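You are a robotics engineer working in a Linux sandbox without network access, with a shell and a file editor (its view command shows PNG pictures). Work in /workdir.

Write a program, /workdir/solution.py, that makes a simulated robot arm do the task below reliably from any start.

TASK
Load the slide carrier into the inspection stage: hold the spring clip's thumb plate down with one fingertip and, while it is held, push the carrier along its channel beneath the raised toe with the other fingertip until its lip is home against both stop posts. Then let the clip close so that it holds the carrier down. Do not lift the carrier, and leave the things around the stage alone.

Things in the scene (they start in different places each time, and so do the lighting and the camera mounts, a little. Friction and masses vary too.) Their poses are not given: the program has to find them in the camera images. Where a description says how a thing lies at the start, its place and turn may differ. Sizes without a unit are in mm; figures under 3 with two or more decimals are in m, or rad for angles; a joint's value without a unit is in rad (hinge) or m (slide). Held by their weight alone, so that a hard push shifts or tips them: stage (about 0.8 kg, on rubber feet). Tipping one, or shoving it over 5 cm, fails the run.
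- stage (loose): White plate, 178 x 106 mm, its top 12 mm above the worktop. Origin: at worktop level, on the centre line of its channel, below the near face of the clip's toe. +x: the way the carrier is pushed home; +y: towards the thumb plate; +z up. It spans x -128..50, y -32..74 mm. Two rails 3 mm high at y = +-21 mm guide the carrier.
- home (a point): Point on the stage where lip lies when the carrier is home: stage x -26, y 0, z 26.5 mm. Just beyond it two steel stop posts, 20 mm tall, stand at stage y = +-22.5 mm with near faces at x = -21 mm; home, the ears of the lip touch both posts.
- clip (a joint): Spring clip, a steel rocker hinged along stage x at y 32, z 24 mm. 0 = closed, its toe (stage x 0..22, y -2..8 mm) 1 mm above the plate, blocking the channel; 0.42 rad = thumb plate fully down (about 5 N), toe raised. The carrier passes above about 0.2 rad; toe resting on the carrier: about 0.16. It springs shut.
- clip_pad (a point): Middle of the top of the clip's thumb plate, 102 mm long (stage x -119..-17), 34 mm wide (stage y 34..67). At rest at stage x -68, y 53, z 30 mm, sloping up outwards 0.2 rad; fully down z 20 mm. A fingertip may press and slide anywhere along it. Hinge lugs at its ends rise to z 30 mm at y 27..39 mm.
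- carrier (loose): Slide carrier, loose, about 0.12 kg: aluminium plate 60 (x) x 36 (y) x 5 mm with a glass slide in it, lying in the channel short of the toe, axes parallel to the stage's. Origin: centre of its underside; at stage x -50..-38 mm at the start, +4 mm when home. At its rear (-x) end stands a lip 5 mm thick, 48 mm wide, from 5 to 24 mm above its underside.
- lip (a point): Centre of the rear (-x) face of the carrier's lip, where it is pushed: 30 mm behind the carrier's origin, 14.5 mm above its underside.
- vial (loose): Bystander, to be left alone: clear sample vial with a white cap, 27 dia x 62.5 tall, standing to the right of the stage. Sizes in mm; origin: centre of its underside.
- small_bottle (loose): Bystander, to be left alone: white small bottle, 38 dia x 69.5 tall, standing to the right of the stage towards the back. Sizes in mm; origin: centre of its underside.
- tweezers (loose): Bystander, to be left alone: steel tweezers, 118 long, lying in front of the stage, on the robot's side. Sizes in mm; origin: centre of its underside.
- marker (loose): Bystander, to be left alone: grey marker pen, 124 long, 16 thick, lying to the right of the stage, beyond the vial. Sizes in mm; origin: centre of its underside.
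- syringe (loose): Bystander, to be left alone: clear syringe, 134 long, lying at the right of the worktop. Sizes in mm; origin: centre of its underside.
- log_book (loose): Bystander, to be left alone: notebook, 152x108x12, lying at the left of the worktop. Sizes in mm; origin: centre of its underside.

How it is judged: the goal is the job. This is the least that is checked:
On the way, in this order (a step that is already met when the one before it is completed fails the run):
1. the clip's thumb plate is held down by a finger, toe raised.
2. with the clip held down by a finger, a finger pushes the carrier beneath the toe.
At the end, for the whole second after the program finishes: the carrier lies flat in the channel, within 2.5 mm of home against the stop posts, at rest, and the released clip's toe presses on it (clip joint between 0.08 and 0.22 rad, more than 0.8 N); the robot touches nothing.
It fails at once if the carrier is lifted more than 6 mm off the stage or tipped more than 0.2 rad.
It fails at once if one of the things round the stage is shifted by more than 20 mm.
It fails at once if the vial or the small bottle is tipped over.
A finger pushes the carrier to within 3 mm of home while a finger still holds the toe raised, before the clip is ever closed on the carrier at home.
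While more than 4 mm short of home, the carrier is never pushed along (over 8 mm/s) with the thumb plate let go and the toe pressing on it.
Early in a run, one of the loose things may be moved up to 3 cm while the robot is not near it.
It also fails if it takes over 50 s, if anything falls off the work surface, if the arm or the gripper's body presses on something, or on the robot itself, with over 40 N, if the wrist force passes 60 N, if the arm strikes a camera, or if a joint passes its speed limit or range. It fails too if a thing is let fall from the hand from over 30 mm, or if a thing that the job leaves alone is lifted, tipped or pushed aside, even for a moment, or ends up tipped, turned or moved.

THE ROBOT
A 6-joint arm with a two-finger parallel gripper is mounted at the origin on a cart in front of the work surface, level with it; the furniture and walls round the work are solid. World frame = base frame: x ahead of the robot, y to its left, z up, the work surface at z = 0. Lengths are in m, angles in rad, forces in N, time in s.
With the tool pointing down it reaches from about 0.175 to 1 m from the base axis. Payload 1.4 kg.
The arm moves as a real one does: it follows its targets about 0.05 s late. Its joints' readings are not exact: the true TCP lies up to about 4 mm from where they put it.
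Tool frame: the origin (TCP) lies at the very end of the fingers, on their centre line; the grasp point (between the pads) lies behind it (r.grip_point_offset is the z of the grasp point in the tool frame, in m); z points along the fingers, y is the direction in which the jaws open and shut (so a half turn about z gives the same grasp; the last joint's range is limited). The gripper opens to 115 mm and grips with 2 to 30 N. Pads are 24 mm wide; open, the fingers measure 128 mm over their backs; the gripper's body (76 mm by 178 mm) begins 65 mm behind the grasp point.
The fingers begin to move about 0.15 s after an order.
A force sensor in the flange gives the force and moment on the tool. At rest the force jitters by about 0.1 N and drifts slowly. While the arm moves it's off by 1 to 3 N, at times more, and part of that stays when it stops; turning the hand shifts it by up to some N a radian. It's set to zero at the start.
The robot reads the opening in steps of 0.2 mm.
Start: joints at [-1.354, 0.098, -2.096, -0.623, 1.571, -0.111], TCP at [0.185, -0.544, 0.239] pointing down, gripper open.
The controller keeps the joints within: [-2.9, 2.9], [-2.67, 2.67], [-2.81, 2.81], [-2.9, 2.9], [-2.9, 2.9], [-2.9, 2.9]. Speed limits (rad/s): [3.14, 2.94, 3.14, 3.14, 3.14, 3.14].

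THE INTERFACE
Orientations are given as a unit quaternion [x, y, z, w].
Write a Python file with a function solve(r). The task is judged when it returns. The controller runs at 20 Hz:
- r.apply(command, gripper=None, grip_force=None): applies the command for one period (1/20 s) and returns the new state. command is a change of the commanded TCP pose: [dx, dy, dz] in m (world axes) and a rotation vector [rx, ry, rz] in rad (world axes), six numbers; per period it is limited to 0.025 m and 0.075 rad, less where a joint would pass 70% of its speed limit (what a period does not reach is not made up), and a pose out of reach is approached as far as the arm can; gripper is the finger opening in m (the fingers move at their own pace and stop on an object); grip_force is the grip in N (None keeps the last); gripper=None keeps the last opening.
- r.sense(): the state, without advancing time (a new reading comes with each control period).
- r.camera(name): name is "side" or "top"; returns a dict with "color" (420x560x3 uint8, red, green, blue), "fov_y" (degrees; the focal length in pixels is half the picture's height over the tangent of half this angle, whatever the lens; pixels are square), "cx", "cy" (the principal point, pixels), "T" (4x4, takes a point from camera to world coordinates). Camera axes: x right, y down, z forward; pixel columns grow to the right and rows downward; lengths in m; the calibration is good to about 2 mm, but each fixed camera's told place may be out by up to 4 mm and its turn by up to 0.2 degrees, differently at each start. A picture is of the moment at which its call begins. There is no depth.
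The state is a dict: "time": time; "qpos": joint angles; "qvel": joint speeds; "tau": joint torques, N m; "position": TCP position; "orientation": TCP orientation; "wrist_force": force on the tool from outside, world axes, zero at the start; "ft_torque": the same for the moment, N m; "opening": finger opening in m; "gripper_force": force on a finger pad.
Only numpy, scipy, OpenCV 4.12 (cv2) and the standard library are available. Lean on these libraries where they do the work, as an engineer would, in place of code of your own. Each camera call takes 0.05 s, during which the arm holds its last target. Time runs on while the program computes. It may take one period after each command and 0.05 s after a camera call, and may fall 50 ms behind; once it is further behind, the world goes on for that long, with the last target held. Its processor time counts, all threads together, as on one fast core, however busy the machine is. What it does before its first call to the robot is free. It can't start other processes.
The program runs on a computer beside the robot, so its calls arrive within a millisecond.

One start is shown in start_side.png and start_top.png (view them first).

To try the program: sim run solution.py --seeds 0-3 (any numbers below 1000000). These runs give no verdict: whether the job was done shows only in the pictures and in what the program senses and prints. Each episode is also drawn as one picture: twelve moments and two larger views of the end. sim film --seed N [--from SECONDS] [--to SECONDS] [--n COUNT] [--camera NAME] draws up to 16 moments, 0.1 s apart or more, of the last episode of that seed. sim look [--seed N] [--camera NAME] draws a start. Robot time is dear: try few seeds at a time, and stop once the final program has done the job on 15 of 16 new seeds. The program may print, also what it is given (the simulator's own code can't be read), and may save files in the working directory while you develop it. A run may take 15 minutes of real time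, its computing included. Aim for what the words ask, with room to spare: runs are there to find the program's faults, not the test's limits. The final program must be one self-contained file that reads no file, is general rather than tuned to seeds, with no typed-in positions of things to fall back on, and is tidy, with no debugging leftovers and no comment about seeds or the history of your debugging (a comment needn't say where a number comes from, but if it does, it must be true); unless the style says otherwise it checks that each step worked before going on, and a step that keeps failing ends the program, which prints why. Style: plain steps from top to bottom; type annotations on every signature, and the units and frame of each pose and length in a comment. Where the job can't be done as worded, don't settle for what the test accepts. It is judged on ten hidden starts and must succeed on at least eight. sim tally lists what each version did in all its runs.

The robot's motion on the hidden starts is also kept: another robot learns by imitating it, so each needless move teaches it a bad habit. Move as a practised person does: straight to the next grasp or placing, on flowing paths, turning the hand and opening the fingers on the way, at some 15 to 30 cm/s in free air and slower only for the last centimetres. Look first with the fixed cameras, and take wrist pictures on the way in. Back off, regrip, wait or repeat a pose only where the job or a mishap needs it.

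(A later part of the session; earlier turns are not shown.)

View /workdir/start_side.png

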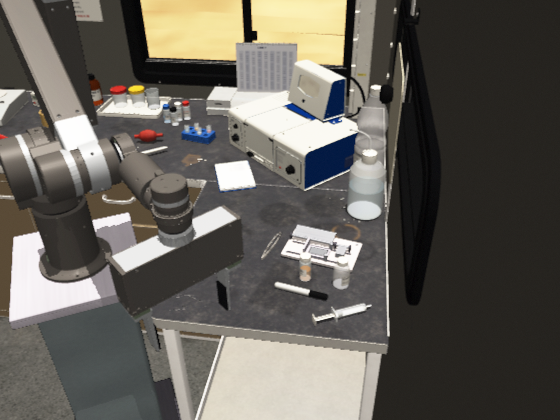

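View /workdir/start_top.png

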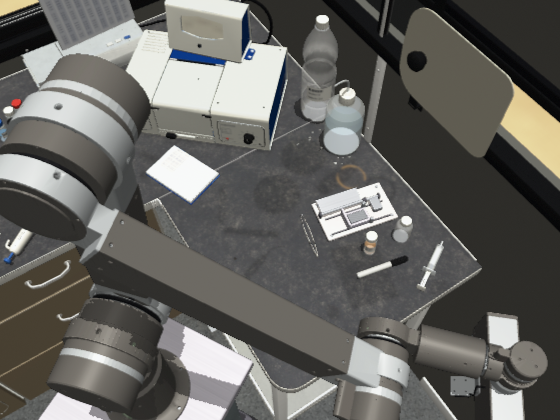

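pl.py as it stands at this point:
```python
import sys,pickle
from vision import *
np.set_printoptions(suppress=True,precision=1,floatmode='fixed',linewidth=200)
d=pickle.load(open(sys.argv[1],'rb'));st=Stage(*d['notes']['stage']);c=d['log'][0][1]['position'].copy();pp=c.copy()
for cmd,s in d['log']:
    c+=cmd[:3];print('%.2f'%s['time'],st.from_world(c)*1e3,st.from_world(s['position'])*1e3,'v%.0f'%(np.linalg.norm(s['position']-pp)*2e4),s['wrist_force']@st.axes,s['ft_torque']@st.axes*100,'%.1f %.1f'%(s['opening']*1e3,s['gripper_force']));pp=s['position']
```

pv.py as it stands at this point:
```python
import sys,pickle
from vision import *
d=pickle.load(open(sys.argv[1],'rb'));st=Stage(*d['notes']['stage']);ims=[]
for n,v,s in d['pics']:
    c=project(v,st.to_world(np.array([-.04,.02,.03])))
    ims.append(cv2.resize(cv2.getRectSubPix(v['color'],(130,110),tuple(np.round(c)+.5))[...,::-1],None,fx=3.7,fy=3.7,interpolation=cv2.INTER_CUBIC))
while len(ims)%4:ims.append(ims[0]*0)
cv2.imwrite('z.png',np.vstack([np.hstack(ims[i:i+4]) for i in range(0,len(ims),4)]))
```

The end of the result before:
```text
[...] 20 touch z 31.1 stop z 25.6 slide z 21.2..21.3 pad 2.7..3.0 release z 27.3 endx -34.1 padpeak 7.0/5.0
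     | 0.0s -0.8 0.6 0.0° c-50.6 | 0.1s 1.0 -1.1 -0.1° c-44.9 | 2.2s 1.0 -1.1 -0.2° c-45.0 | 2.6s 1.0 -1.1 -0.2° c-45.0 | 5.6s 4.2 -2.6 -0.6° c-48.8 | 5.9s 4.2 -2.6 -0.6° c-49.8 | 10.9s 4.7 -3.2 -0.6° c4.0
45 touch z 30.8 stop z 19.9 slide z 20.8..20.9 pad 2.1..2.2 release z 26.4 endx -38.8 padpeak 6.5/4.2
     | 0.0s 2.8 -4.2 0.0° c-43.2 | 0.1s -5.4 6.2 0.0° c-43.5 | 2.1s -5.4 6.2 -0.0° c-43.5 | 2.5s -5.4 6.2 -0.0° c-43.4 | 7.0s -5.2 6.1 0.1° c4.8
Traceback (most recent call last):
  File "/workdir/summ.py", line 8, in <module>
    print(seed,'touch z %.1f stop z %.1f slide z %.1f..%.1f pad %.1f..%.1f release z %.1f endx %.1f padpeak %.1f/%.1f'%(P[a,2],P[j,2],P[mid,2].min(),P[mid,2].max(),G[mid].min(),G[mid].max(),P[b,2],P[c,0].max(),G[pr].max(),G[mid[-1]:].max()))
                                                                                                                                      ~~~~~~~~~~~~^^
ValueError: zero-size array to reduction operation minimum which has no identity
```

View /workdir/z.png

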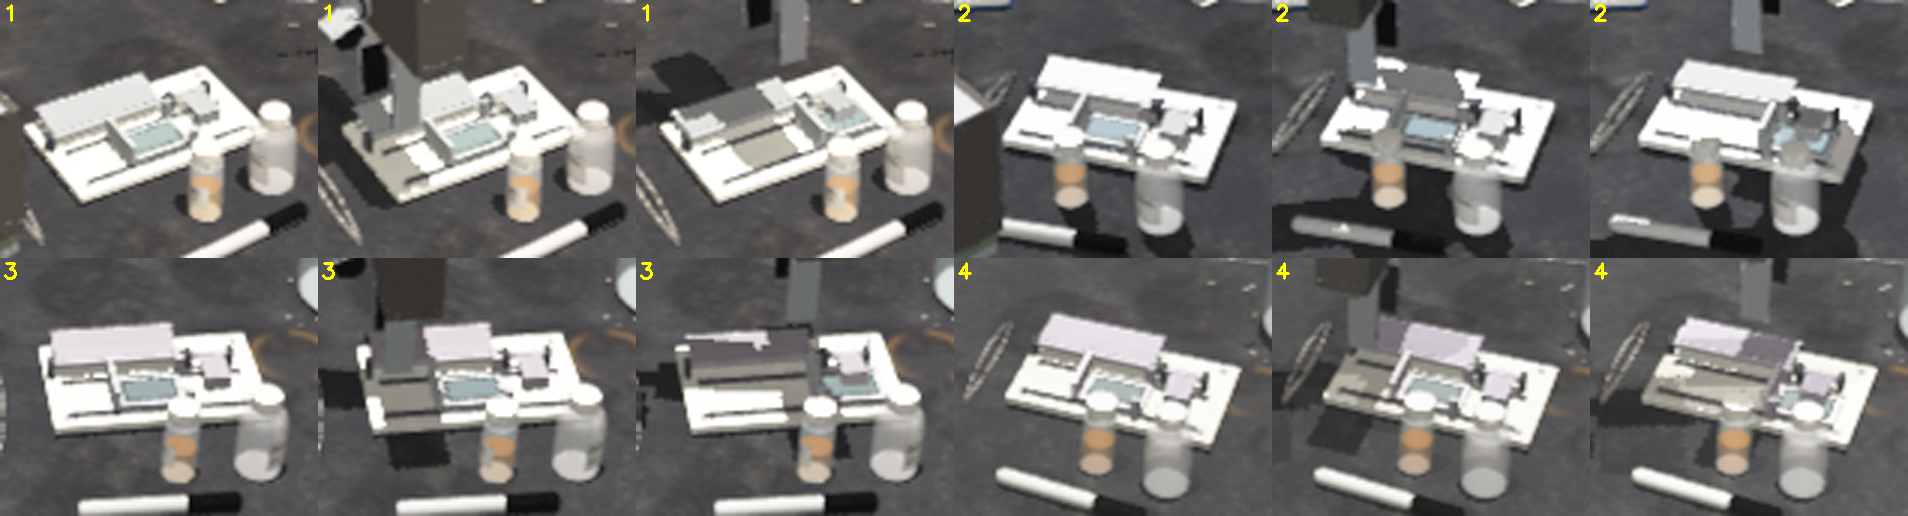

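```bash
cd /workdir; echo S3; python3 pl.py runs/10486067.pkl | awk '($1>3.9 && $1<5.1)||($1>7.5&&$1<8.7)'; echo S20; python3 pl.py runs/09931557.pkl | awk '$1>2.5 && $1<5.0'; echo S52; python3 pl.py runs/11612177.pkl | awk '($1>2.2 && $1<5.4)||($1>10.5&&$1<13.2)'; python3 pv.py runs/11612177.pkl; grep drawn o.txt
```

View /workdir/z.png

```text
S3
3.91 [-103.7   28.1   18.8] [-103.1   27.5   20.8] v10 [-3.5  4.3  5.5] [97.0 29.3  3.5] 49.7 3.5
3.96 [-103.7   28.1   20.1] [-103.1   27.5   20.5] v6 [-5.1  4.6  9.8] [118.5  65.4   9.5] 49.7 5.8
4.01 [-103.7   28.1   20.5] [-103.1   27.4   20.8] v6 [-3.5  4.1  5.9] [101.1  40.8   4.9] 49.7 3.6
4.06 [-103.7   28.1   20.5] [-103.1   27.5   21.2] v8 [-2.7  4.2  3.6] [97.5 20.2  1.9] 49.7 2.4
4.11 [-103.3   28.1   20.5] [-103.1   27.5   21.5] v4 [-3.4  4.7  3.7] [105.1  29.2   4.5] 49.7 2.4
4.16 [-102.5   28.1   20.5] [-103.1   27.5   21.4] v1 [-3.6  4.5  3.6] [104.6  33.3   3.3] 49.7 2.4
4.21 [-101.3   28.1   20.5] [-103.0   27.4   21.3] v4 [-6.2  4.8  3.9] [103.3  82.8  11.8] 49.7 2.5
4.26 [-99.7  28.1  20.5] [-102.5   27.2   21.1] v12 [-7.1  3.3  3.9] [ 77.4 101.8  13.9] 49.7 2.5
4.31 [-97.7  28.1  20.5] [-101.1   26.9   21.1] v28 [-7.7  1.7  4.5] [ 57.1 111.8  16.2] 49.7 2.7
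4.36 [-95.3  28.1  20.5] [-99.1  26.7  21.2] v41 [-7.9  0.4  4.8] [ 49.8 115.8  16.2] 49.7 2.8
4.41 [-92.6  28.1  20.5] [-96.6  26.5  21.2] v50 [-8.5  1.3  4.8] [ 46.1 119.4  16.9] 49.7 2.9
4.46 [-89.8  28.1  20.5] [-93.7  26.4  21.3] v58 [-8.9  0.8  5.2] [ 44.1 115.7  16.8] 49.7 2.8
4.51 [-87.1  28.1  20.5] [-90.7  26.3  21.3] v59 [-8.5  1.3  4.9] [ 44.1 118.7  16.2] 49.7 2.8
4.56 [-84.3  28.1  20.5] [-87.9  26.3  21.3] v57 [-9.2  1.4  5.1] [ 46.0 133.4  17.3] 49.7 3.3
4.61 [-81.6  28.1  20.5] [-85.1  26.2  21.2] v55 [-9.5  1.5  6.9] [ 47.8 148.3  18.8] 49.7 3.7
4.66 [-78.8  28.1  20.5] [-82.5  26.3  21.2] v52 [-11.0   1.9   7.6] [ 53.2 169.3  22.8] 49.7 4.2
4.71 [-80.0  28.1  20.5] [-80.2  26.3  21.2] v47 [-9.6  2.5  6.1] [ 63.6 154.8  21.8] 49.7 3.9
4.76 [-81.2  28.1  20.5] [-79.7  26.2  21.3] v11 [-6.7  2.3  4.2] [53.0 82.8 11.3] 49.7 2.8
4.81 [-82.4  28.1  20.5] [-79.8  26.3  21.7] v9 [-0.4  1.4  4.1] [ 35.0 -28.5  -3.8] 49.7 2.4
4.86 [-82.4  28.1  22.3] [-80.0  26.4  22.4] v15 [3.1 0.9 4.0] [ 23.9 -95.1 -14.6] 49.7 2.3
4.91 [-82.4  28.1  24.0] [-80.4  26.5  23.7] v25 [2.2 0.9 2.7] [ 21.6 -84.1 -12.7] 49.7 2.0
4.96 [-82.4  28.1  25.8] [-80.7  26.6  25.4] v36 [ 1.8 -0.3  1.8] [ 11.2 -70.2 -12.2] 49.7 1.7
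5.01 [-82.4  28.1  27.5] [-81.0  26.6  27.5] v42 [ 1.0 -1.7  1.1] [-14.2 -44.2  -8.5] 49.7 1.3
5.06 [-82.4  28.1  29.3] [-81.4  26.6  29.5] v40 [ 0.9 -2.0  0.8] [-24.1 -31.7  -5.7] 49.7 1.0
7.51 [-95.5  28.1  20.0] [-94.9  27.5  20.5] v5 [-6.0  3.7 10.0] [121.0  80.7  11.3] 49.7 6.2
7.56 [-95.5  28.1  20.4] [-94.9  27.5  20.8] v6 [-4.0  3.7  5.7] [101.5  50.7   6.6] 49.7 3.7
7.61 [-95.5  28.1  20.4] [-95.0  27.5  21.2] v8 [-2.6  3.8  3.4] [95.8 25.1  2.6] 49.7 2.4
7.66 [-95.1  28.1  20.4] [-94.9  27.5  21.4] v4 [-3.0  4.2  3.4] [104.4  31.6   3.8] 49.7 2.4
7.71 [-94.3  28.1  20.4] [-94.9  27.5  21.4] v1 [-3.6  4.4  3.6] [105.1  39.7   4.9] 49.7 2.4
7.76 [-93.1  28.1  20.4] [-94.8  27.4  21.2] v4 [-6.1  4.1  3.4] [100.9  82.7  11.1] 49.7 2.5
7.81 [-91.5  28.1  20.4] [-94.2  27.2  21.1] v13 [-7.2  2.1  3.6] [73.7 99.8 14.0] 49.7 2.5
7.86 [-89.5  28.1  20.4] [-92.8  26.9  21.1] v29 [-7.8  1.4  4.4] [ 56.1 110.7  15.3] 49.7 2.7
7.91 [-87.1  28.1  20.4] [-90.7  26.6  21.2] v41 [-8.0  1.1  4.7] [ 50.1 116.3  16.7] 49.7 2.8
7.96 [-84.4  28.1  20.4] [-88.3  26.5  21.2] v50 [-8.3  1.3  5.1] [ 47.8 121.0  17.8] 49.7 2.9
8.01 [-81.6  28.1  20.4] [-85.4  26.4  21.3] v57 [-8.2  1.1  4.9] [ 45.6 119.2  16.9] 49.7 2.9
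8.06 [-78.9  28.1  20.4] [-82.4  26.3  21.3] v61 [-7.2  0.7  4.5] [ 40.9 107.2  14.1] 49.7 2.6
8.11 [-76.1  28.1  20.4] [-79.4  26.2  21.4] v60 [-8.8  0.9  6.1] [ 43.3 144.2   7.1] 49.7 3.8
8.16 [-73.4  28.1  20.4] [-76.6  26.2  21.3] v55 [-8.5  0.8  4.4] [ 41.0 125.0  15.6] 49.7 3.0
8.21 [-70.6  28.1  20.4] [-74.0  26.2  21.3] v53 [-10.1   0.3   5.4] [ 44.9 144.4  17.8] 49.7 3.5
8.26 [-67.9  28.1  20.4] [-71.4  26.2  21.2] v51 [-12.2   1.6   8.0] [ 53.2 178.0  22.5] 49.7 4.4
8.31 [-65.1  28.1  20.4] [-69.1  26.3  21.1] v48 [-14.6   1.4  11.3] [ 66.9 236.9  32.6] 49.7 5.8
8.36 [-66.3  28.1  20.4] [-66.8  26.3  21.1] v46 [-10.5   1.4   9.2] [ 65.4 179.9  24.1] 49.7 5.2
8.41 [-67.5  28.1  20.4] [-66.2  26.2  21.3] v13 [-7.1  1.1  5.3] [ 52.4 112.4  13.8] 49.7 3.2
8.46 [-68.7  28.1  20.4] [-66.4  26.3  21.6] v8 [-1.1  0.4  3.9] [ 31.4 -14.8  -4.5] 49.7 2.4
8.51 [-68.7  28.1  22.2] [-66.5  26.4  22.3] v15 [ 3.0 -0.0  3.0] [ 25.9 -85.8 -15.0] 49.7 2.3
8.56 [-68.7  28.1  23.9] [-66.6  26.5  23.6] v26 [3.2 0.8 2.2] [ 28.1 -80.7 -13.6] 49.7 2.0
8.61 [-68.7  28.1  25.7] [-66.7  26.5  25.4] v37 [2.7 0.4 1.5] [ 20.1 -70.4 -11.9] 49.7 1.7
8.66 [-68.7  28.1  27.4] [-67.0  26.5  27.5] v42 [ 0.0 -0.2  0.4] [ -3.2 -18.2  -2.8] 49.7 0.4
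S20
2.51 [-102.3   21.8   82.2] [-103.9   17.7   92.5] v220 [-3.7 -3.5  0.3] [-1.6  2.9 -5.3] 49.7 0.0
2.56 [-100.9   25.1   74.6] [-102.0   22.7   84.0] v201 [-3.4 -3.6 -0.1] [ 0.6  1.4 -4.5] 49.7 0.0
2.61 [-100.1   27.0   67.5] [-101.0   26.0   75.7] v180 [-2.5 -4.8  0.0] [-2.0  1.5 -2.5] 49.7 0.0
2.66 [-100.1   27.0   67.5] [-101.3   27.7   68.1] v156 [-3.2 -3.2 -1.4] [ 0.6  0.1 -3.1] 49.7 0.0
2.71 [-99.8  27.9  61.3] [-102.4   27.9   63.7] v91 [-3.2 -3.5 -0.1] [-3.6  6.5 -3.1] 49.7 0.0
2.76 [-99.7  28.1  56.0] [-100.9   27.8   61.6] v50 [-2.8 -4.0  2.2] [-6.0  3.3 -1.7] 49.7 0.0
2.81 [-99.7  28.1  51.9] [-99.6  27.7  58.6] v67 [-3.2 -3.5  1.5] [-5.3  2.4 -3.6] 49.7 0.0
2.86 [-99.7  28.1  48.9] [-99.5  27.7  54.2] v87 [-2.2 -4.0  0.5] [-4.0  2.2 -1.0] 49.7 0.0
2.91 [-99.7  28.1  45.9] [-99.9  27.7  50.2] v82 [-3.3 -3.9  1.1] [-4.6  3.6 -3.9] 49.7 0.0
2.96 [-99.7  28.1  42.9] [-99.9  27.7  46.9] v65 [-2.7 -3.6  1.1] [-4.9  3.3 -2.6] 49.7 0.0
3.01 [-99.7  28.1  40.3] [-99.7  27.7  44.1] v56 [-3.4 -4.5  0.7] [-4.6  3.1 -3.9] 49.7 0.0
3.06 [-99.7  28.1  37.9] [-99.5  27.7  41.5] v53 [-2.4 -4.5  1.8] [-5.8  4.1 -2.9] 49.7 0.0
3.11 [-99.7  28.1  35.9] [-99.5  27.7  39.1] v48 [-2.8 -3.9  1.1] [-5.4  3.6 -4.5] 49.7 0.0
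3.16 [-99.7  28.1  34.2] [-99.4  27.7  37.0] v42 [-3.6 -4.6  1.0] [-5.5  3.9 -3.0] 49.7 0.0
3.21 [-99.7  28.1  32.7] [-99.4  27.7  35.2] v35 [-3.6 -4.3  0.6] [-5.4  4.0 -4.7] 49.7 0.0
3.26 [-99.7  28.1  31.2] [-99.4  27.6  33.7] v29 [-3.0 -4.6  1.0] [-6.7  2.9 -2.9] 49.7 0.0
3.31 [-99.7  28.1  29.7] [-99.3  27.6  32.4] v26 [-2.9 -4.4  1.1] [-6.2  4.2 -3.5] 49.7 0.0
3.36 [-99.7  28.1  28.2] [-99.1  27.5  31.1] v26 [-4.2 -3.4  3.3] [ 9.5 20.5  0.7] 49.7 1.1
3.41 [-99.7  28.1  26.7] [-99.1  27.7  29.7] v28 [-4.6 -2.5  4.3] [35.1 37.0  3.6] 49.7 1.2
3.46 [-99.7  28.1  25.4] [-99.1  27.8  28.3] v29 [-3.9 -1.8  3.8] [53.0 28.5  2.3] 49.7 1.4
3.51 [-99.7  28.1  24.3] [-99.0  27.9  26.9] v28 [-4.7 -0.9  4.0] [67.8 26.0  1.1] 49.7 1.6
3.56 [-99.7  28.1  23.4] [-99.0  27.9  25.6] v25 [-4.0 -0.5  4.3] [77.9 23.3  0.9] 49.7 1.9
3.61 [-99.7  28.1  22.7] [-99.0  27.9  24.7] v19 [-4.0 -1.2  4.5] [75.3 23.9  0.3] 49.7 2.0
3.66 [-99.7  28.1  22.1] [-99.0  27.9  23.9] v15 [-3.8 -0.7  4.8] [75.3 23.7  1.2] 49.7 2.1
3.71 [-99.7  28.1  21.6] [-99.0  27.9  23.4] v11 [-3.8 -0.7  4.7] [77.8 23.4  0.5] 49.7 2.2
3.76 [-99.7  28.1  21.1] [-99.0  27.8  23.0] v8 [-3.8 -0.5  5.4] [80.8 24.5  2.2] 49.7 2.2
3.81 [-99.7  28.1  20.6] [-99.0  27.8  22.6] v8 [-4.3 -0.7  5.1] [81.8 24.8  1.2] 49.7 2.3
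3.86 [-99.7  28.1  20.1] [-99.0  27.7  22.2] v9 [-4.9 -0.9  5.8] [81.9 26.0  0.3] 49.7 2.4
3.91 [-99.7  28.1  19.6] [-99.0  27.7  21.7] v10 [-4.6 -1.2  5.5] [78.0 25.2 -1.0] 49.7 2.4
3.96 [-99.7  28.1  19.1] [-99.0  27.6  21.2] v11 [-4.5 -1.2  5.7] [74.7 23.5 -1.2] 49.7 2.5
4.01 [-99.7  28.1  18.6] [-98.9  27.6  20.7] v9 [-7.4 -0.6 10.3] [94.1 77.3  7.2] 49.7 5.1
4.06 [-99.7  28.1  19.9] [-98.9  27.6  20.5] v5 [-9.0 -0.4 13.7] [106.5 113.4  12.8] 49.7 7.0
4.11 [-99.7  28.1  20.3] [-98.9  27.6  20.8] v6 [-7.3 -0.5  9.0] [91.7 80.5  8.4] 49.7 4.6
4.16 [-99.7  28.1  20.3] [-99.0  27.6  21.1] v7 [-4.4 -0.6  4.7] [79.4 31.4  0.6] 49.7 2.5
4.21 [-99.3  28.1  20.3] [-99.0  27.6  21.3] v3 [-4.8 -0.4  4.6] [85.2 37.2  2.7] 49.7 2.5
4.26 [-98.5  28.1  20.3] [-99.0  27.6  21.3] v1 [-5.3 -0.1  4.9] [84.8 50.0  4.7] 49.7 2.5
4.31 [-97.3  28.1  20.3] [-98.8  27.6  21.1] v4 [-7.8 -0.4  4.8] [78.4 89.9  9.2] 49.7 2.5
4.36 [-95.7  28.1  20.3] [-98.3  27.5  20.9] v12 [-11.7  -0.6   8.7] [ 80.4 161.8  20.5] 49.7 4.0
4.41 [-93.7  28.1  20.3] [-97.0  27.3  20.8] v26 [-11.9  -1.3   9.9] [ 68.2 164.1  19.8] 49.7 4.5
4.46 [-94.9  28.1  20.3] [-95.2  27.0  21.0] v37 [-9.3 -2.1  6.2] [ 53.8 126.5  13.9] 49.7 3.3
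4.51 [-96.1  28.1  20.3] [-94.6  26.9  21.2] v12 [-7.7 -2.2  5.3] [43.8 78.4  5.9] 49.7 2.4
4.56 [-97.3  28.1  20.3] [-94.8  26.9  21.4] v6 [-2.3 -2.0  5.1] [ 45.1 -12.3  -6.7] 49.7 2.4
4.61 [-97.3  28.1  22.1] [-95.0  26.9  22.1] v14 [ 2.2 -2.0  4.0] [ 48.9 -85.6 -16.3] 49.7 2.3
4.66 [-97.3  28.1  23.8] [-95.4  26.9  23.3] v25 [ 1.4 -2.7  3.7] [ 45.2 -76.2 -14.3] 49.7 2.1
4.71 [-97.3  28.1  25.6] [-95.7  26.9  25.0] v36 [ 0.7 -3.3  3.6] [ 26.3 -61.0 -13.5] 49.7 1.8
4.76 [-97.3  28.1  27.3] [-95.8  26.8  27.2] v43 [-0.6 -3.9  2.9] [  7.1 -46.7 -12.2] 49.7 1.3
4.81 [-97.3  28.1  29.1] [-96.0  26.7  29.3] v42 [-0.5 -4.7  2.3] [-15.0 -36.5  -8.8] 49.7 1.1
4.86 [-97.3  28.1  30.8] [-96.5  26.6  31.0] v36 [-1.2 -5.4  1.3] [-22.0 -24.7  -7.6] 49.7 0.9
4.91 [-97.3  28.1  32.6] [-97.4  26.8  32.3] v31 [-3.1 -4.2 -0.3] [-3.1  2.6 -3.2] 49.7 0.0
4.96 [-97.3  28.1  36.1] [-98.2  26.9  33.6] v31 [-3.5 -4.2 -0.9] [-3.1  3.1 -3.0] 49.7 0.0
S52
2.23 [ -67.6 -143.3  155.7] [ -67.0 -155.1  160.4] v279 [-0.1 -1.6 -1.6] [-1.5 -1.7 -0.4] 49.7 0.0
2.27 [ -70.0 -130.0  152.2] [ -69.4 -141.8  157.0] v279 [ 0.7  0.2 -0.5] [-1.4 -1.7 -0.6] 49.7 0.0
2.33 [ -72.3 -116.7  148.5] [ -71.7 -128.5  153.5] v279 [ 1.0 -0.4 -0.1] [-1.0 -2.4 -1.9] 49.7 0.0
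2.38 [ -74.7 -103.4  144.6] [ -74.1 -115.2  149.8] v279 [-0.4 -1.2  0.1] [-1.2 -0.8 -1.4] 49.7 0.0
2.42 [-77.1 -90.2 140.6] [ -76.5 -102.0  146.0] v279 [ 1.6 -1.0  0.6] [-1.3 -1.9 -2.5] 49.7 0.0
2.48 [-79.4 -77.1 136.3] [-78.8 -88.9 141.9] v279 [ 1.1 -1.0  0.4] [-0.0 -1.5 -0.6] 49.7 0.0
2.52 [-81.7 -64.1 131.7] [-81.1 -75.8 137.6] v279 [ 1.0 -0.2 -1.0] [ 0.6 -1.4 -1.8] 49.7 0.0
2.58 [-84.0 -51.2 126.8] [-83.4 -62.8 133.1] v279 [ 2.2 -0.6 -1.3] [-0.5 -1.2 -0.8] 49.7 0.0
2.62 [-86.3 -38.4 121.4] [-85.7 -49.9 128.2] v279 [ 1.2 -0.2 -1.6] [-1.4 -1.1 -0.6] 49.7 0.0
2.67 [-88.6 -25.9 115.6] [-87.9 -37.2 122.9] v279 [ 1.6 -0.1 -0.0] [-1.2 -2.5 -1.6] 49.7 0.0
2.73 [-88.6 -25.9 115.6] [-89.8 -26.4 117.4] v245 [ 0.9  3.2 -1.5] [20.3  2.0 -2.0] 49.7 0.0
2.77 [-90.6 -14.3 109.5] [-90.7 -22.1 113.5] v118 [ 1.4 -2.0 -0.9] [-10.4  -5.6  -0.6] 49.7 0.0
2.83 [-92.5  -3.9 103.2] [-92.0 -14.5 110.4] v166 [0.3 0.1 0.3] [-5.2 -2.2 -1.7] 49.7 0.0
2.88 [-94.1   5.2  96.6] [-93.3  -4.3 105.9] v224 [ 2.2 -1.2  1.6] [-0.2 -1.6 -1.6] 49.7 0.0
2.92 [-95.5  12.9  89.8] [-94.5   5.4  99.6] v233 [ 0.8 -0.8 -0.2] [ 2.7 -1.1 -1.6] 49.7 0.0
2.98 [-96.6  19.1  82.6] [-95.7  13.6  92.3] v220 [ 1.1 -0.1  1.0] [ 3.5 -1.8 -1.6] 49.7 0.0
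3.02 [-97.4  23.6  75.4] [-96.7  19.8  84.6] v200 [0.2 0.5 0.0] [3.7 0.8 0.3] 49.7 0.0
3.08 [-97.9  26.3  68.4] [-97.7  24.1  76.8] v179 [ 0.3  0.2 -0.8] [ 4.1 -1.0 -1.3] 49.7 0.0
3.12 [-98.1  27.7  62.1] [-98.5  26.5  69.3] v158 [ 0.6 -0.2  0.6] [ 4.2 -0.8 -1.1] 49.7 0.0
3.17 [-98.1  27.7  62.1] [-99.3  27.1  62.6] v137 [-0.8  0.3 -0.6] [ 4.9 -1.5 -0.6] 49.7 0.0
3.23 [-98.2  28.1  56.7] [-100.1   26.5   58.8] v77 [ 0.4 -0.3 -0.6] [-0.8  0.9 -2.1] 49.7 0.0
3.27 [-98.2  28.1  52.4] [-99.1  27.2  57.3] v39 [ 0.7  0.2 -0.1] [-0.8 -1.4 -1.3] 49.7 0.0
3.33 [-98.2  28.1  49.3] [-98.2  28.0  55.0] v52 [-0.0 -0.2  0.3] [ 1.3 -1.5 -0.4] 49.7 0.0
3.38 [-98.2  28.1  46.3] [-98.1  27.9  51.6] v67 [ 1.1 -0.1 -0.1] [ 0.8 -2.2 -1.2] 49.7 0.0
3.42 [-98.2  28.1  43.3] [-98.0  27.8  48.3] v67 [ 0.5  0.1 -0.3] [ 0.2 -0.4 -0.6] 49.7 0.0
3.48 [-98.2  28.1  40.5] [-97.9  27.8  45.1] v63 [ 1.2  0.1 -0.5] [ 1.4 -1.7 -1.6] 49.7 0.0
3.52 [-98.2  28.1  38.0] [-97.8  27.8  42.1] v61 [ 0.9 -0.1 -0.7] [-1.5 -1.6 -1.0] 49.7 0.0
3.58 [-98.2  28.1  36.0] [-97.8  27.6  39.3] v57 [ 1.1 -0.1 -0.6] [-1.3 -2.0 -1.5] 49.7 0.0
3.62 [-98.2  28.1  34.2] [-97.8  27.5  36.8] v48 [ 0.7 -0.7 -0.4] [-0.1 -1.0 -1.4] 49.7 0.0
3.67 [-98.2  28.1  32.7] [-97.8  27.5  34.9] v38 [ 0.7 -0.7 -0.5] [-0.5 -1.5 -0.4] 49.7 0.0
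3.73 [-98.2  28.1  31.2] [-97.7  27.5  33.5] v29 [ 1.2 -0.5 -0.5] [-0.1 -1.3 -1.2] 49.7 0.0
3.77 [-98.2  28.1  29.7] [-97.6  27.6  32.3] v25 [ 0.7 -0.5 -0.0] [ 0.5  0.4 -0.4] 49.7 0.2
3.83 [-98.2  28.1  28.2] [-97.5  27.9  31.1] v24 [-0.8  0.4  1.3] [ 6.8 34.3  4.8] 49.7 1.0
3.88 [-98.2  28.1  26.7] [-97.4  28.0  29.8] v26 [-0.7  1.1  2.3] [23.6 34.8  4.4] 49.7 1.1
3.92 [-98.2  28.1  25.4] [-97.3  28.1  28.5] v28 [-1.2  1.1  2.8] [31.5 38.4  4.4] 49.7 1.2
3.98 [-98.2  28.1  24.3] [-97.3  28.2  27.1] v28 [-1.7  1.1  3.0] [43.8 39.8  6.0] 49.7 1.3
4.03 [-98.2  28.1  23.3] [-97.3  28.2  25.8] v25 [-1.7  0.9  3.5] [42.9 33.5  4.1] 49.7 1.5
4.08 [-98.2  28.1  22.6] [-97.3  28.2  24.8] v20 [-0.9  1.0  2.8] [43.6 29.5  4.1] 49.7 1.6
4.12 [-98.2  28.1  22.0] [-97.3  28.2  24.0] v16 [-0.8  1.2  3.0] [46.9 28.3  3.9] 49.7 1.7
4.17 [-98.2  28.1  21.5] [-97.3  28.2  23.5] v12 [-0.5  1.5  3.9] [50.3 28.0  2.3] 49.7 1.8
4.22 [-98.2  28.1  21.0] [-97.3  28.1  23.0] v9 [-0.6  1.2  3.8] [50.5 28.6  3.1] 49.7 1.8
4.28 [-98.2  28.1  20.5] [-97.3  28.1  22.6] v8 [-0.6  1.6  3.6] [50.8 29.4  3.8] 49.7 1.9
4.33 [-98.2  28.1  20.0] [-97.3  28.1  22.2] v9 [-1.1  0.9  4.0] [49.7 29.6  3.3] 49.7 1.9
4.38 [-98.2  28.1  19.5] [-97.3  28.0  21.7] v10 [-0.9  1.6  3.9] [48.5 27.7  3.7] 49.7 2.0
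4.42 [-98.2  28.1  19.0] [-97.3  28.0  21.1] v11 [-0.3  0.9  3.8] [45.9 23.9  1.8] 49.7 2.0
4.47 [-98.2  28.1  18.5] [-97.3  27.9  20.5] v12 [-0.3  0.7  3.7] [41.2 21.2  1.1] 49.7 2.1
4.53 [-98.2  28.1  18.0] [-97.2  27.9  20.0] v10 [-1.0  0.5  6.8] [33.5 39.5  3.1] 49.7 3.5
4.58 [-98.2  28.1  19.3] [-97.2  28.0  19.8] v5 [-2.7 -0.9 10.4] [23.2 72.0  9.2] 49.7 5.0
4.62 [-98.2  28.1  19.7] [-97.2  27.9  20.1] v5 [-2.2  0.4  7.0] [27.9 50.9  5.8] 49.7 3.2
4.67 [-98.2  28.1  19.7] [-97.3  27.9  20.4] v7 [-1.0  1.0  4.4] [42.9 23.7  3.3] 49.7 2.0
4.72 [-97.8  28.1  19.7] [-97.2  27.9  20.6] v4 [-1.3  1.5  4.3] [44.3 33.5  4.8] 49.7 2.0
4.78 [-97.0  28.1  19.7] [-97.2  27.8  20.6] v2 [-1.5  2.0  4.4] [56.9 39.5  5.2] 49.7 2.1
4.83 [-95.8  28.1  19.7] [-97.0  27.8  20.5] v4 [-3.8  2.4  3.7] [54.8 76.3 10.1] 49.7 2.1
4.88 [-94.2  28.1  19.7] [-96.1  27.7  20.6] v19 [-3.1  0.8  3.5] [36.2 74.5 10.3] 49.7 2.0
4.92 [-92.2  28.1  19.7] [-94.4  27.6  20.8] v35 [-3.0  0.4  3.6] [29.7 75.3 10.1] 49.7 2.0
4.97 [-89.8  28.1  19.7] [-92.0  27.6  20.9] v46 [-4.1  0.8  4.4] [28.6 75.3 11.4] 49.7 2.0
5.03 [-87.1  28.1  19.7] [-90.1  27.1  20.5] v41 [-15.8 -11.1   6.6] [-22.8 168.2  93.0] 49.7 2.2
5.08 [-84.3  28.1  19.7] [-89.4  26.8  19.6] v23 [-32.1 -19.2  22.9] [-11.2 379.8 169.6] 49.7 9.2
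5.12 [-85.5  28.1  19.7] [-89.0  26.7  19.1] v13 [-36.3 -21.9  28.3] [-19.9 464.3 177.2] 49.7 13.4
5.17 [-86.7  28.1  19.7] [-89.0  26.6  19.0] v3 [-25.7 -15.0  23.0] [ -0.8 381.0  98.4] 49.9 14.5
5.22 [-87.9  28.1  19.7] [-89.1  26.6  19.2] v4 [-20.0 -12.4  19.4] [  6.1 313.5  63.3] 49.9 12.8
5.28 [-87.9  28.1  21.4] [-89.2  26.7  19.6] v8 [-15.1  -6.7  12.5] [ 28.9 226.9  57.7] 49.9 9.3
5.33 [-87.9  28.1  23.2] [-89.3  26.5  20.4] v16 [-10.5  -2.1   2.9] [ 56.9 125.6  61.2] 49.9 3.2
5.38 [-87.9  28.1  24.9] [-88.9  25.7  21.7] v31 [-4.6 -4.3  0.1] [-0.3 61.2 21.9] 49.7 2.1
10.53 [-98.2  28.1  51.6] [-96.3  28.6  59.3] v66 [0.9 0.1 1.4] [ 3.5 -1.5 -0.6] 49.7 0.0
10.57 [-98.2  28.1  48.6] [-96.7  28.3  54.1] v103 [ 1.2  0.1 -0.6] [-0.1 -3.0 -1.2] 49.7 0.0
10.62 [-98.2  28.1  45.6] [-97.5  27.6  49.2] v100 [ 1.6  0.0 -0.9] [-0.8 -0.1 -1.6] 49.7 0.0
10.68 [-98.2  28.1  42.7] [-97.9  27.3  45.5] v75 [ 1.6 -0.7 -1.3] [-1.5 -3.3 -1.5] 49.7 0.0
10.72 [-98.2  28.1  40.2] [-97.9  27.3  42.6] v58 [ 0.3 -0.3  0.2] [-0.1 -0.2 -1.3] 49.7 0.0
10.78 [-98.2  28.1  38.1] [-97.9  27.3  40.2] v47 [ 0.5 -0.6 -0.8] [-2.8 -2.0 -1.1] 49.7 0.0
10.82 [-98.2  28.1  36.2] [-97.8  27.4  38.3] v38 [ 0.1 -0.4 -0.1] [ 0.2 -1.7 -1.6] 49.7 0.0
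10.88 [-98.2  28.1  34.6] [-97.7  27.5  36.8] v31 [ 0.5 -0.5  0.1] [ 0.5 -0.9 -1.1] 49.7 0.0
10.93 [-98.2  28.1  33.1] [-97.5  27.6  35.4] v27 [-0.4 -0.5 -0.3] [ 0.1 -0.1  0.1] 49.7 0.0
10.97 [-98.2  28.1  31.6] [-97.4  27.7  34.2] v25 [-0.1 -0.4 -0.5] [-0.3  0.3 -0.3] 49.7 0.0
11.03 [-98.2  28.1  30.1] [-97.3  27.8  32.9] v25 [ 0.8  0.2 -0.5] [ 0.7 -1.7 -1.4] 49.7 0.0
11.07 [-98.2  28.1  28.6] [-97.3  28.0  31.7] v25 [0.3 0.7 2.0] [ 9.7 14.9  0.8] 49.7 0.9
11.12 [-98.2  28.1  27.1] [-97.2  28.2  30.3] v27 [-0.5  0.6  2.2] [23.5 24.6  2.3] 49.7 1.0
11.18 [-98.2  28.1  25.8] [-97.3  28.4  28.9] v29 [-0.6  1.2  1.7] [37.3 25.1  3.4] 49.7 1.1
11.22 [-98.2  28.1  24.7] [-97.3  28.5  27.5] v28 [-0.4  2.2  2.1] [51.0 21.6  1.9] 49.7 1.2
11.28 [-98.2  28.1  23.8] [-97.3  28.5  26.3] v24 [0.6 2.0 2.9] [51.8 14.2  1.2] 49.7 1.4
11.32 [-98.2  28.1  23.0] [-97.3  28.5  25.3] v20 [0.6 2.9 3.0] [57.4 12.0  0.9] 49.7 1.5
11.38 [-98.2  28.1  22.4] [-97.3  28.5  24.6] v15 [0.5 3.0 2.9] [63.4 11.7  1.7] 49.7 1.6
11.43 [-98.2  28.1  21.9] [-97.3  28.5  24.0] v11 [-0.5  3.0  2.7] [68.3 12.0  1.5] 49.7 1.6
11.47 [-98.2  28.1  21.4] [-97.3  28.4  23.6] v8 [-0.2  3.5  3.0] [72.2 11.6  0.7] 49.7 1.7
11.53 [-98.2  28.1  20.9] [-97.3  28.4  23.2] v8 [-0.5  3.3  3.4] [74.6 10.8  1.1] 49.7 1.7
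11.57 [-98.2  28.1  20.4] [-97.3  28.4  22.7] v9 [0.4 3.5 3.6] [75.9  8.8  0.9] 49.7 1.8
11.62 [-98.2  28.1  19.9] [-97.3  28.3  22.2] v10 [0.1 3.1 3.4] [76.7  5.5  0.5] 49.7 1.8
11.68 [-98.2  28.1  19.4] [-97.3  28.2  21.7] v11 [0.6 3.1 3.5] [77.8  2.8 -0.2] 49.7 1.9
11.72 [-98.2  28.1  18.9] [-97.3  28.2  21.1] v12 [0.8 3.4 3.7] [76.9 -1.2 -1.7] 49.7 1.9
11.78 [-98.2  28.1  18.4] [-97.3  28.1  20.5] v12 [1.3 2.8 3.3] [72.9 -6.6 -2.2] 49.7 2.0
11.82 [-98.2  28.1  17.9] [-97.3  28.0  19.9] v12 [2.0 2.7 3.5] [ 67.2 -10.8  -2.0] 49.7 2.0
11.88 [-98.2  28.1  17.4] [-97.2  28.1  19.6] v8 [-0.7  0.9  8.4] [54.7 33.5  4.4] 49.7 4.3
11.93 [-98.2  28.1  18.7] [-97.2  28.2  19.4] v4 [-2.4 -0.2 11.2] [44.6 54.0  6.7] 49.7 5.6
11.97 [-98.2  28.1  19.1] [-97.2  28.1  19.7] v6 [-1.0  1.6  7.2] [49.2 32.8  3.5] 49.7 3.7
12.03 [-98.2  28.1  19.1] [-97.3  28.1  20.0] v7 [0.4 2.3 2.8] [60.9 -1.9 -1.2] 49.7 2.0
12.07 [-97.8  28.1  19.1] [-97.3  28.1  20.1] v3 [0.5 2.4 3.2] [65.0  0.0 -0.7] 49.7 2.0
12.12 [-97.0  28.1  19.1] [-97.3  28.0  20.1] v1 [0.0 2.9 2.8] [73.1  7.5  0.3] 49.7 2.0
12.18 [-95.8  28.1  19.1] [-97.1  28.0  20.0] v3 [-2.1  3.1  2.7] [75.7 56.5  7.2] 49.7 2.0
12.22 [-94.2  28.1  19.1] [-96.6  27.9  19.9] v12 [-4.8  2.2  5.1] [ 62.8 103.4  14.5] 49.7 2.7
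12.28 [-92.2  28.1  19.1] [-95.3  27.8  19.9] v26 [-5.1  1.6  5.1] [ 51.0 110.3  15.4] 49.7 3.0
12.32 [-89.8  28.1  19.1] [-93.3  27.7  19.9] v39 [-4.9  1.5  4.7] [ 43.2 105.9  14.5] 49.7 2.9
12.38 [-91.0  28.1  19.1] [-91.4  27.7  19.9] v38 [-9.7 -4.8  7.8] [ 23.5 158.0  49.2] 49.7 3.5
12.43 [-92.2  28.1  19.1] [-91.4  27.7  19.7] v3 [-6.2 -1.2  8.1] [ 41.2 126.0  18.3] 49.7 4.5
12.47 [-93.4  28.1  19.1] [-91.6  27.6  19.9] v5 [-0.7  1.4  5.8] [56.3 31.3  4.3] 49.7 3.2
12.53 [-93.4  28.1  20.9] [-91.8  27.5  20.2] v8 [3.4 3.3 2.4] [ 81.7 -51.9  -8.8] 49.7 2.0
12.57 [-93.4  28.1  22.6] [-91.8  27.6  21.4] v23 [3.1 3.8 2.6] [ 89.4 -32.5  -5.6] 49.7 1.9
12.62 [-93.4  28.1  24.4] [-91.9  27.6  23.1] v36 [1.3 3.2 2.1] [ 80.3 -20.2  -2.9] 49.7 1.7
12.68 [-93.4  28.1  26.1] [-91.9  27.5  25.4] v44 [1.0 3.3 2.2] [ 67.2 -12.6  -2.6] 49.7 1.4
12.72 [-93.4  28.1  27.9] [-91.9  27.4  27.5] v44 [2.3 1.6 1.8] [ 39.0 -27.1  -4.9] 49.7 1.1
12.78 [-93.4  28.1  29.6] [-92.0  27.2  29.6] v41 [2.1 0.1 1.4] [ 20.6 -35.8  -7.0] 49.7 1.0
12.82 [-93.4  28.1  31.4] [-92.2  26.9  31.3] v35 [ 2.5 -0.6  1.3] [ -1.9 -33.2  -5.8] 49.7 0.8
12.88 [-93.4  28.1  33.1] [-92.6  26.7  32.7] v30 [ 1.5 -0.4 -0.8] [ 0.1 -2.8 -0.8] 49.7 0.0
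12.93 [-93.4  28.1  36.6] [-93.3  26.3  34.0] v30 [ 0.4 -0.7 -1.1] [ 0.4 -1.7 -0.8] 49.7 0.0
12.97 [-93.4  28.1  41.9] [-93.9  26.0  36.3] v48 [ 0.3 -0.8 -1.6] [-3.3 -1.4 -0.4] 49.7 0.0
13.03 [-93.4  28.1  48.9] [-94.4  25.7  40.6] v87 [ 1.1 -0.3 -0.2] [-0.8 -1.1 -1.1] 49.7 0.0
13.07 [-93.4  28.1  57.6] [-94.6  25.6  47.3] v134 [ 0.9  0.9 -1.5] [-0.6 -1.8 -1.6] 49.7 0.0
13.12 [-93.4  28.1  65.9] [-94.5  25.7  56.1] v177 [-0.1  0.6 -0.4] [-1.2 -2.4 -0.6] 49.7 0.0
13.18 [-93.4  28.1  73.2] [-93.9  26.2  66.0] v198 [ 0.6  0.5 -0.2] [-0.5 -1.2  0.5] 49.7 0.0
seed 3 drawn, picture: /workdir/pics/film_17_3.png
seed 7 drawn, picture: /workdir/pics/film_17_7.png
seed 18 drawn, picture: /workdir/pics/film_17_18.png
seed 20 drawn, picture: /workdir/pics/film_17_20.png
seed 45 drawn, picture: /workdir/pics/film_17_45.png
seed 52 drawn, picture: /workdir/pics/film_17_52.png
```

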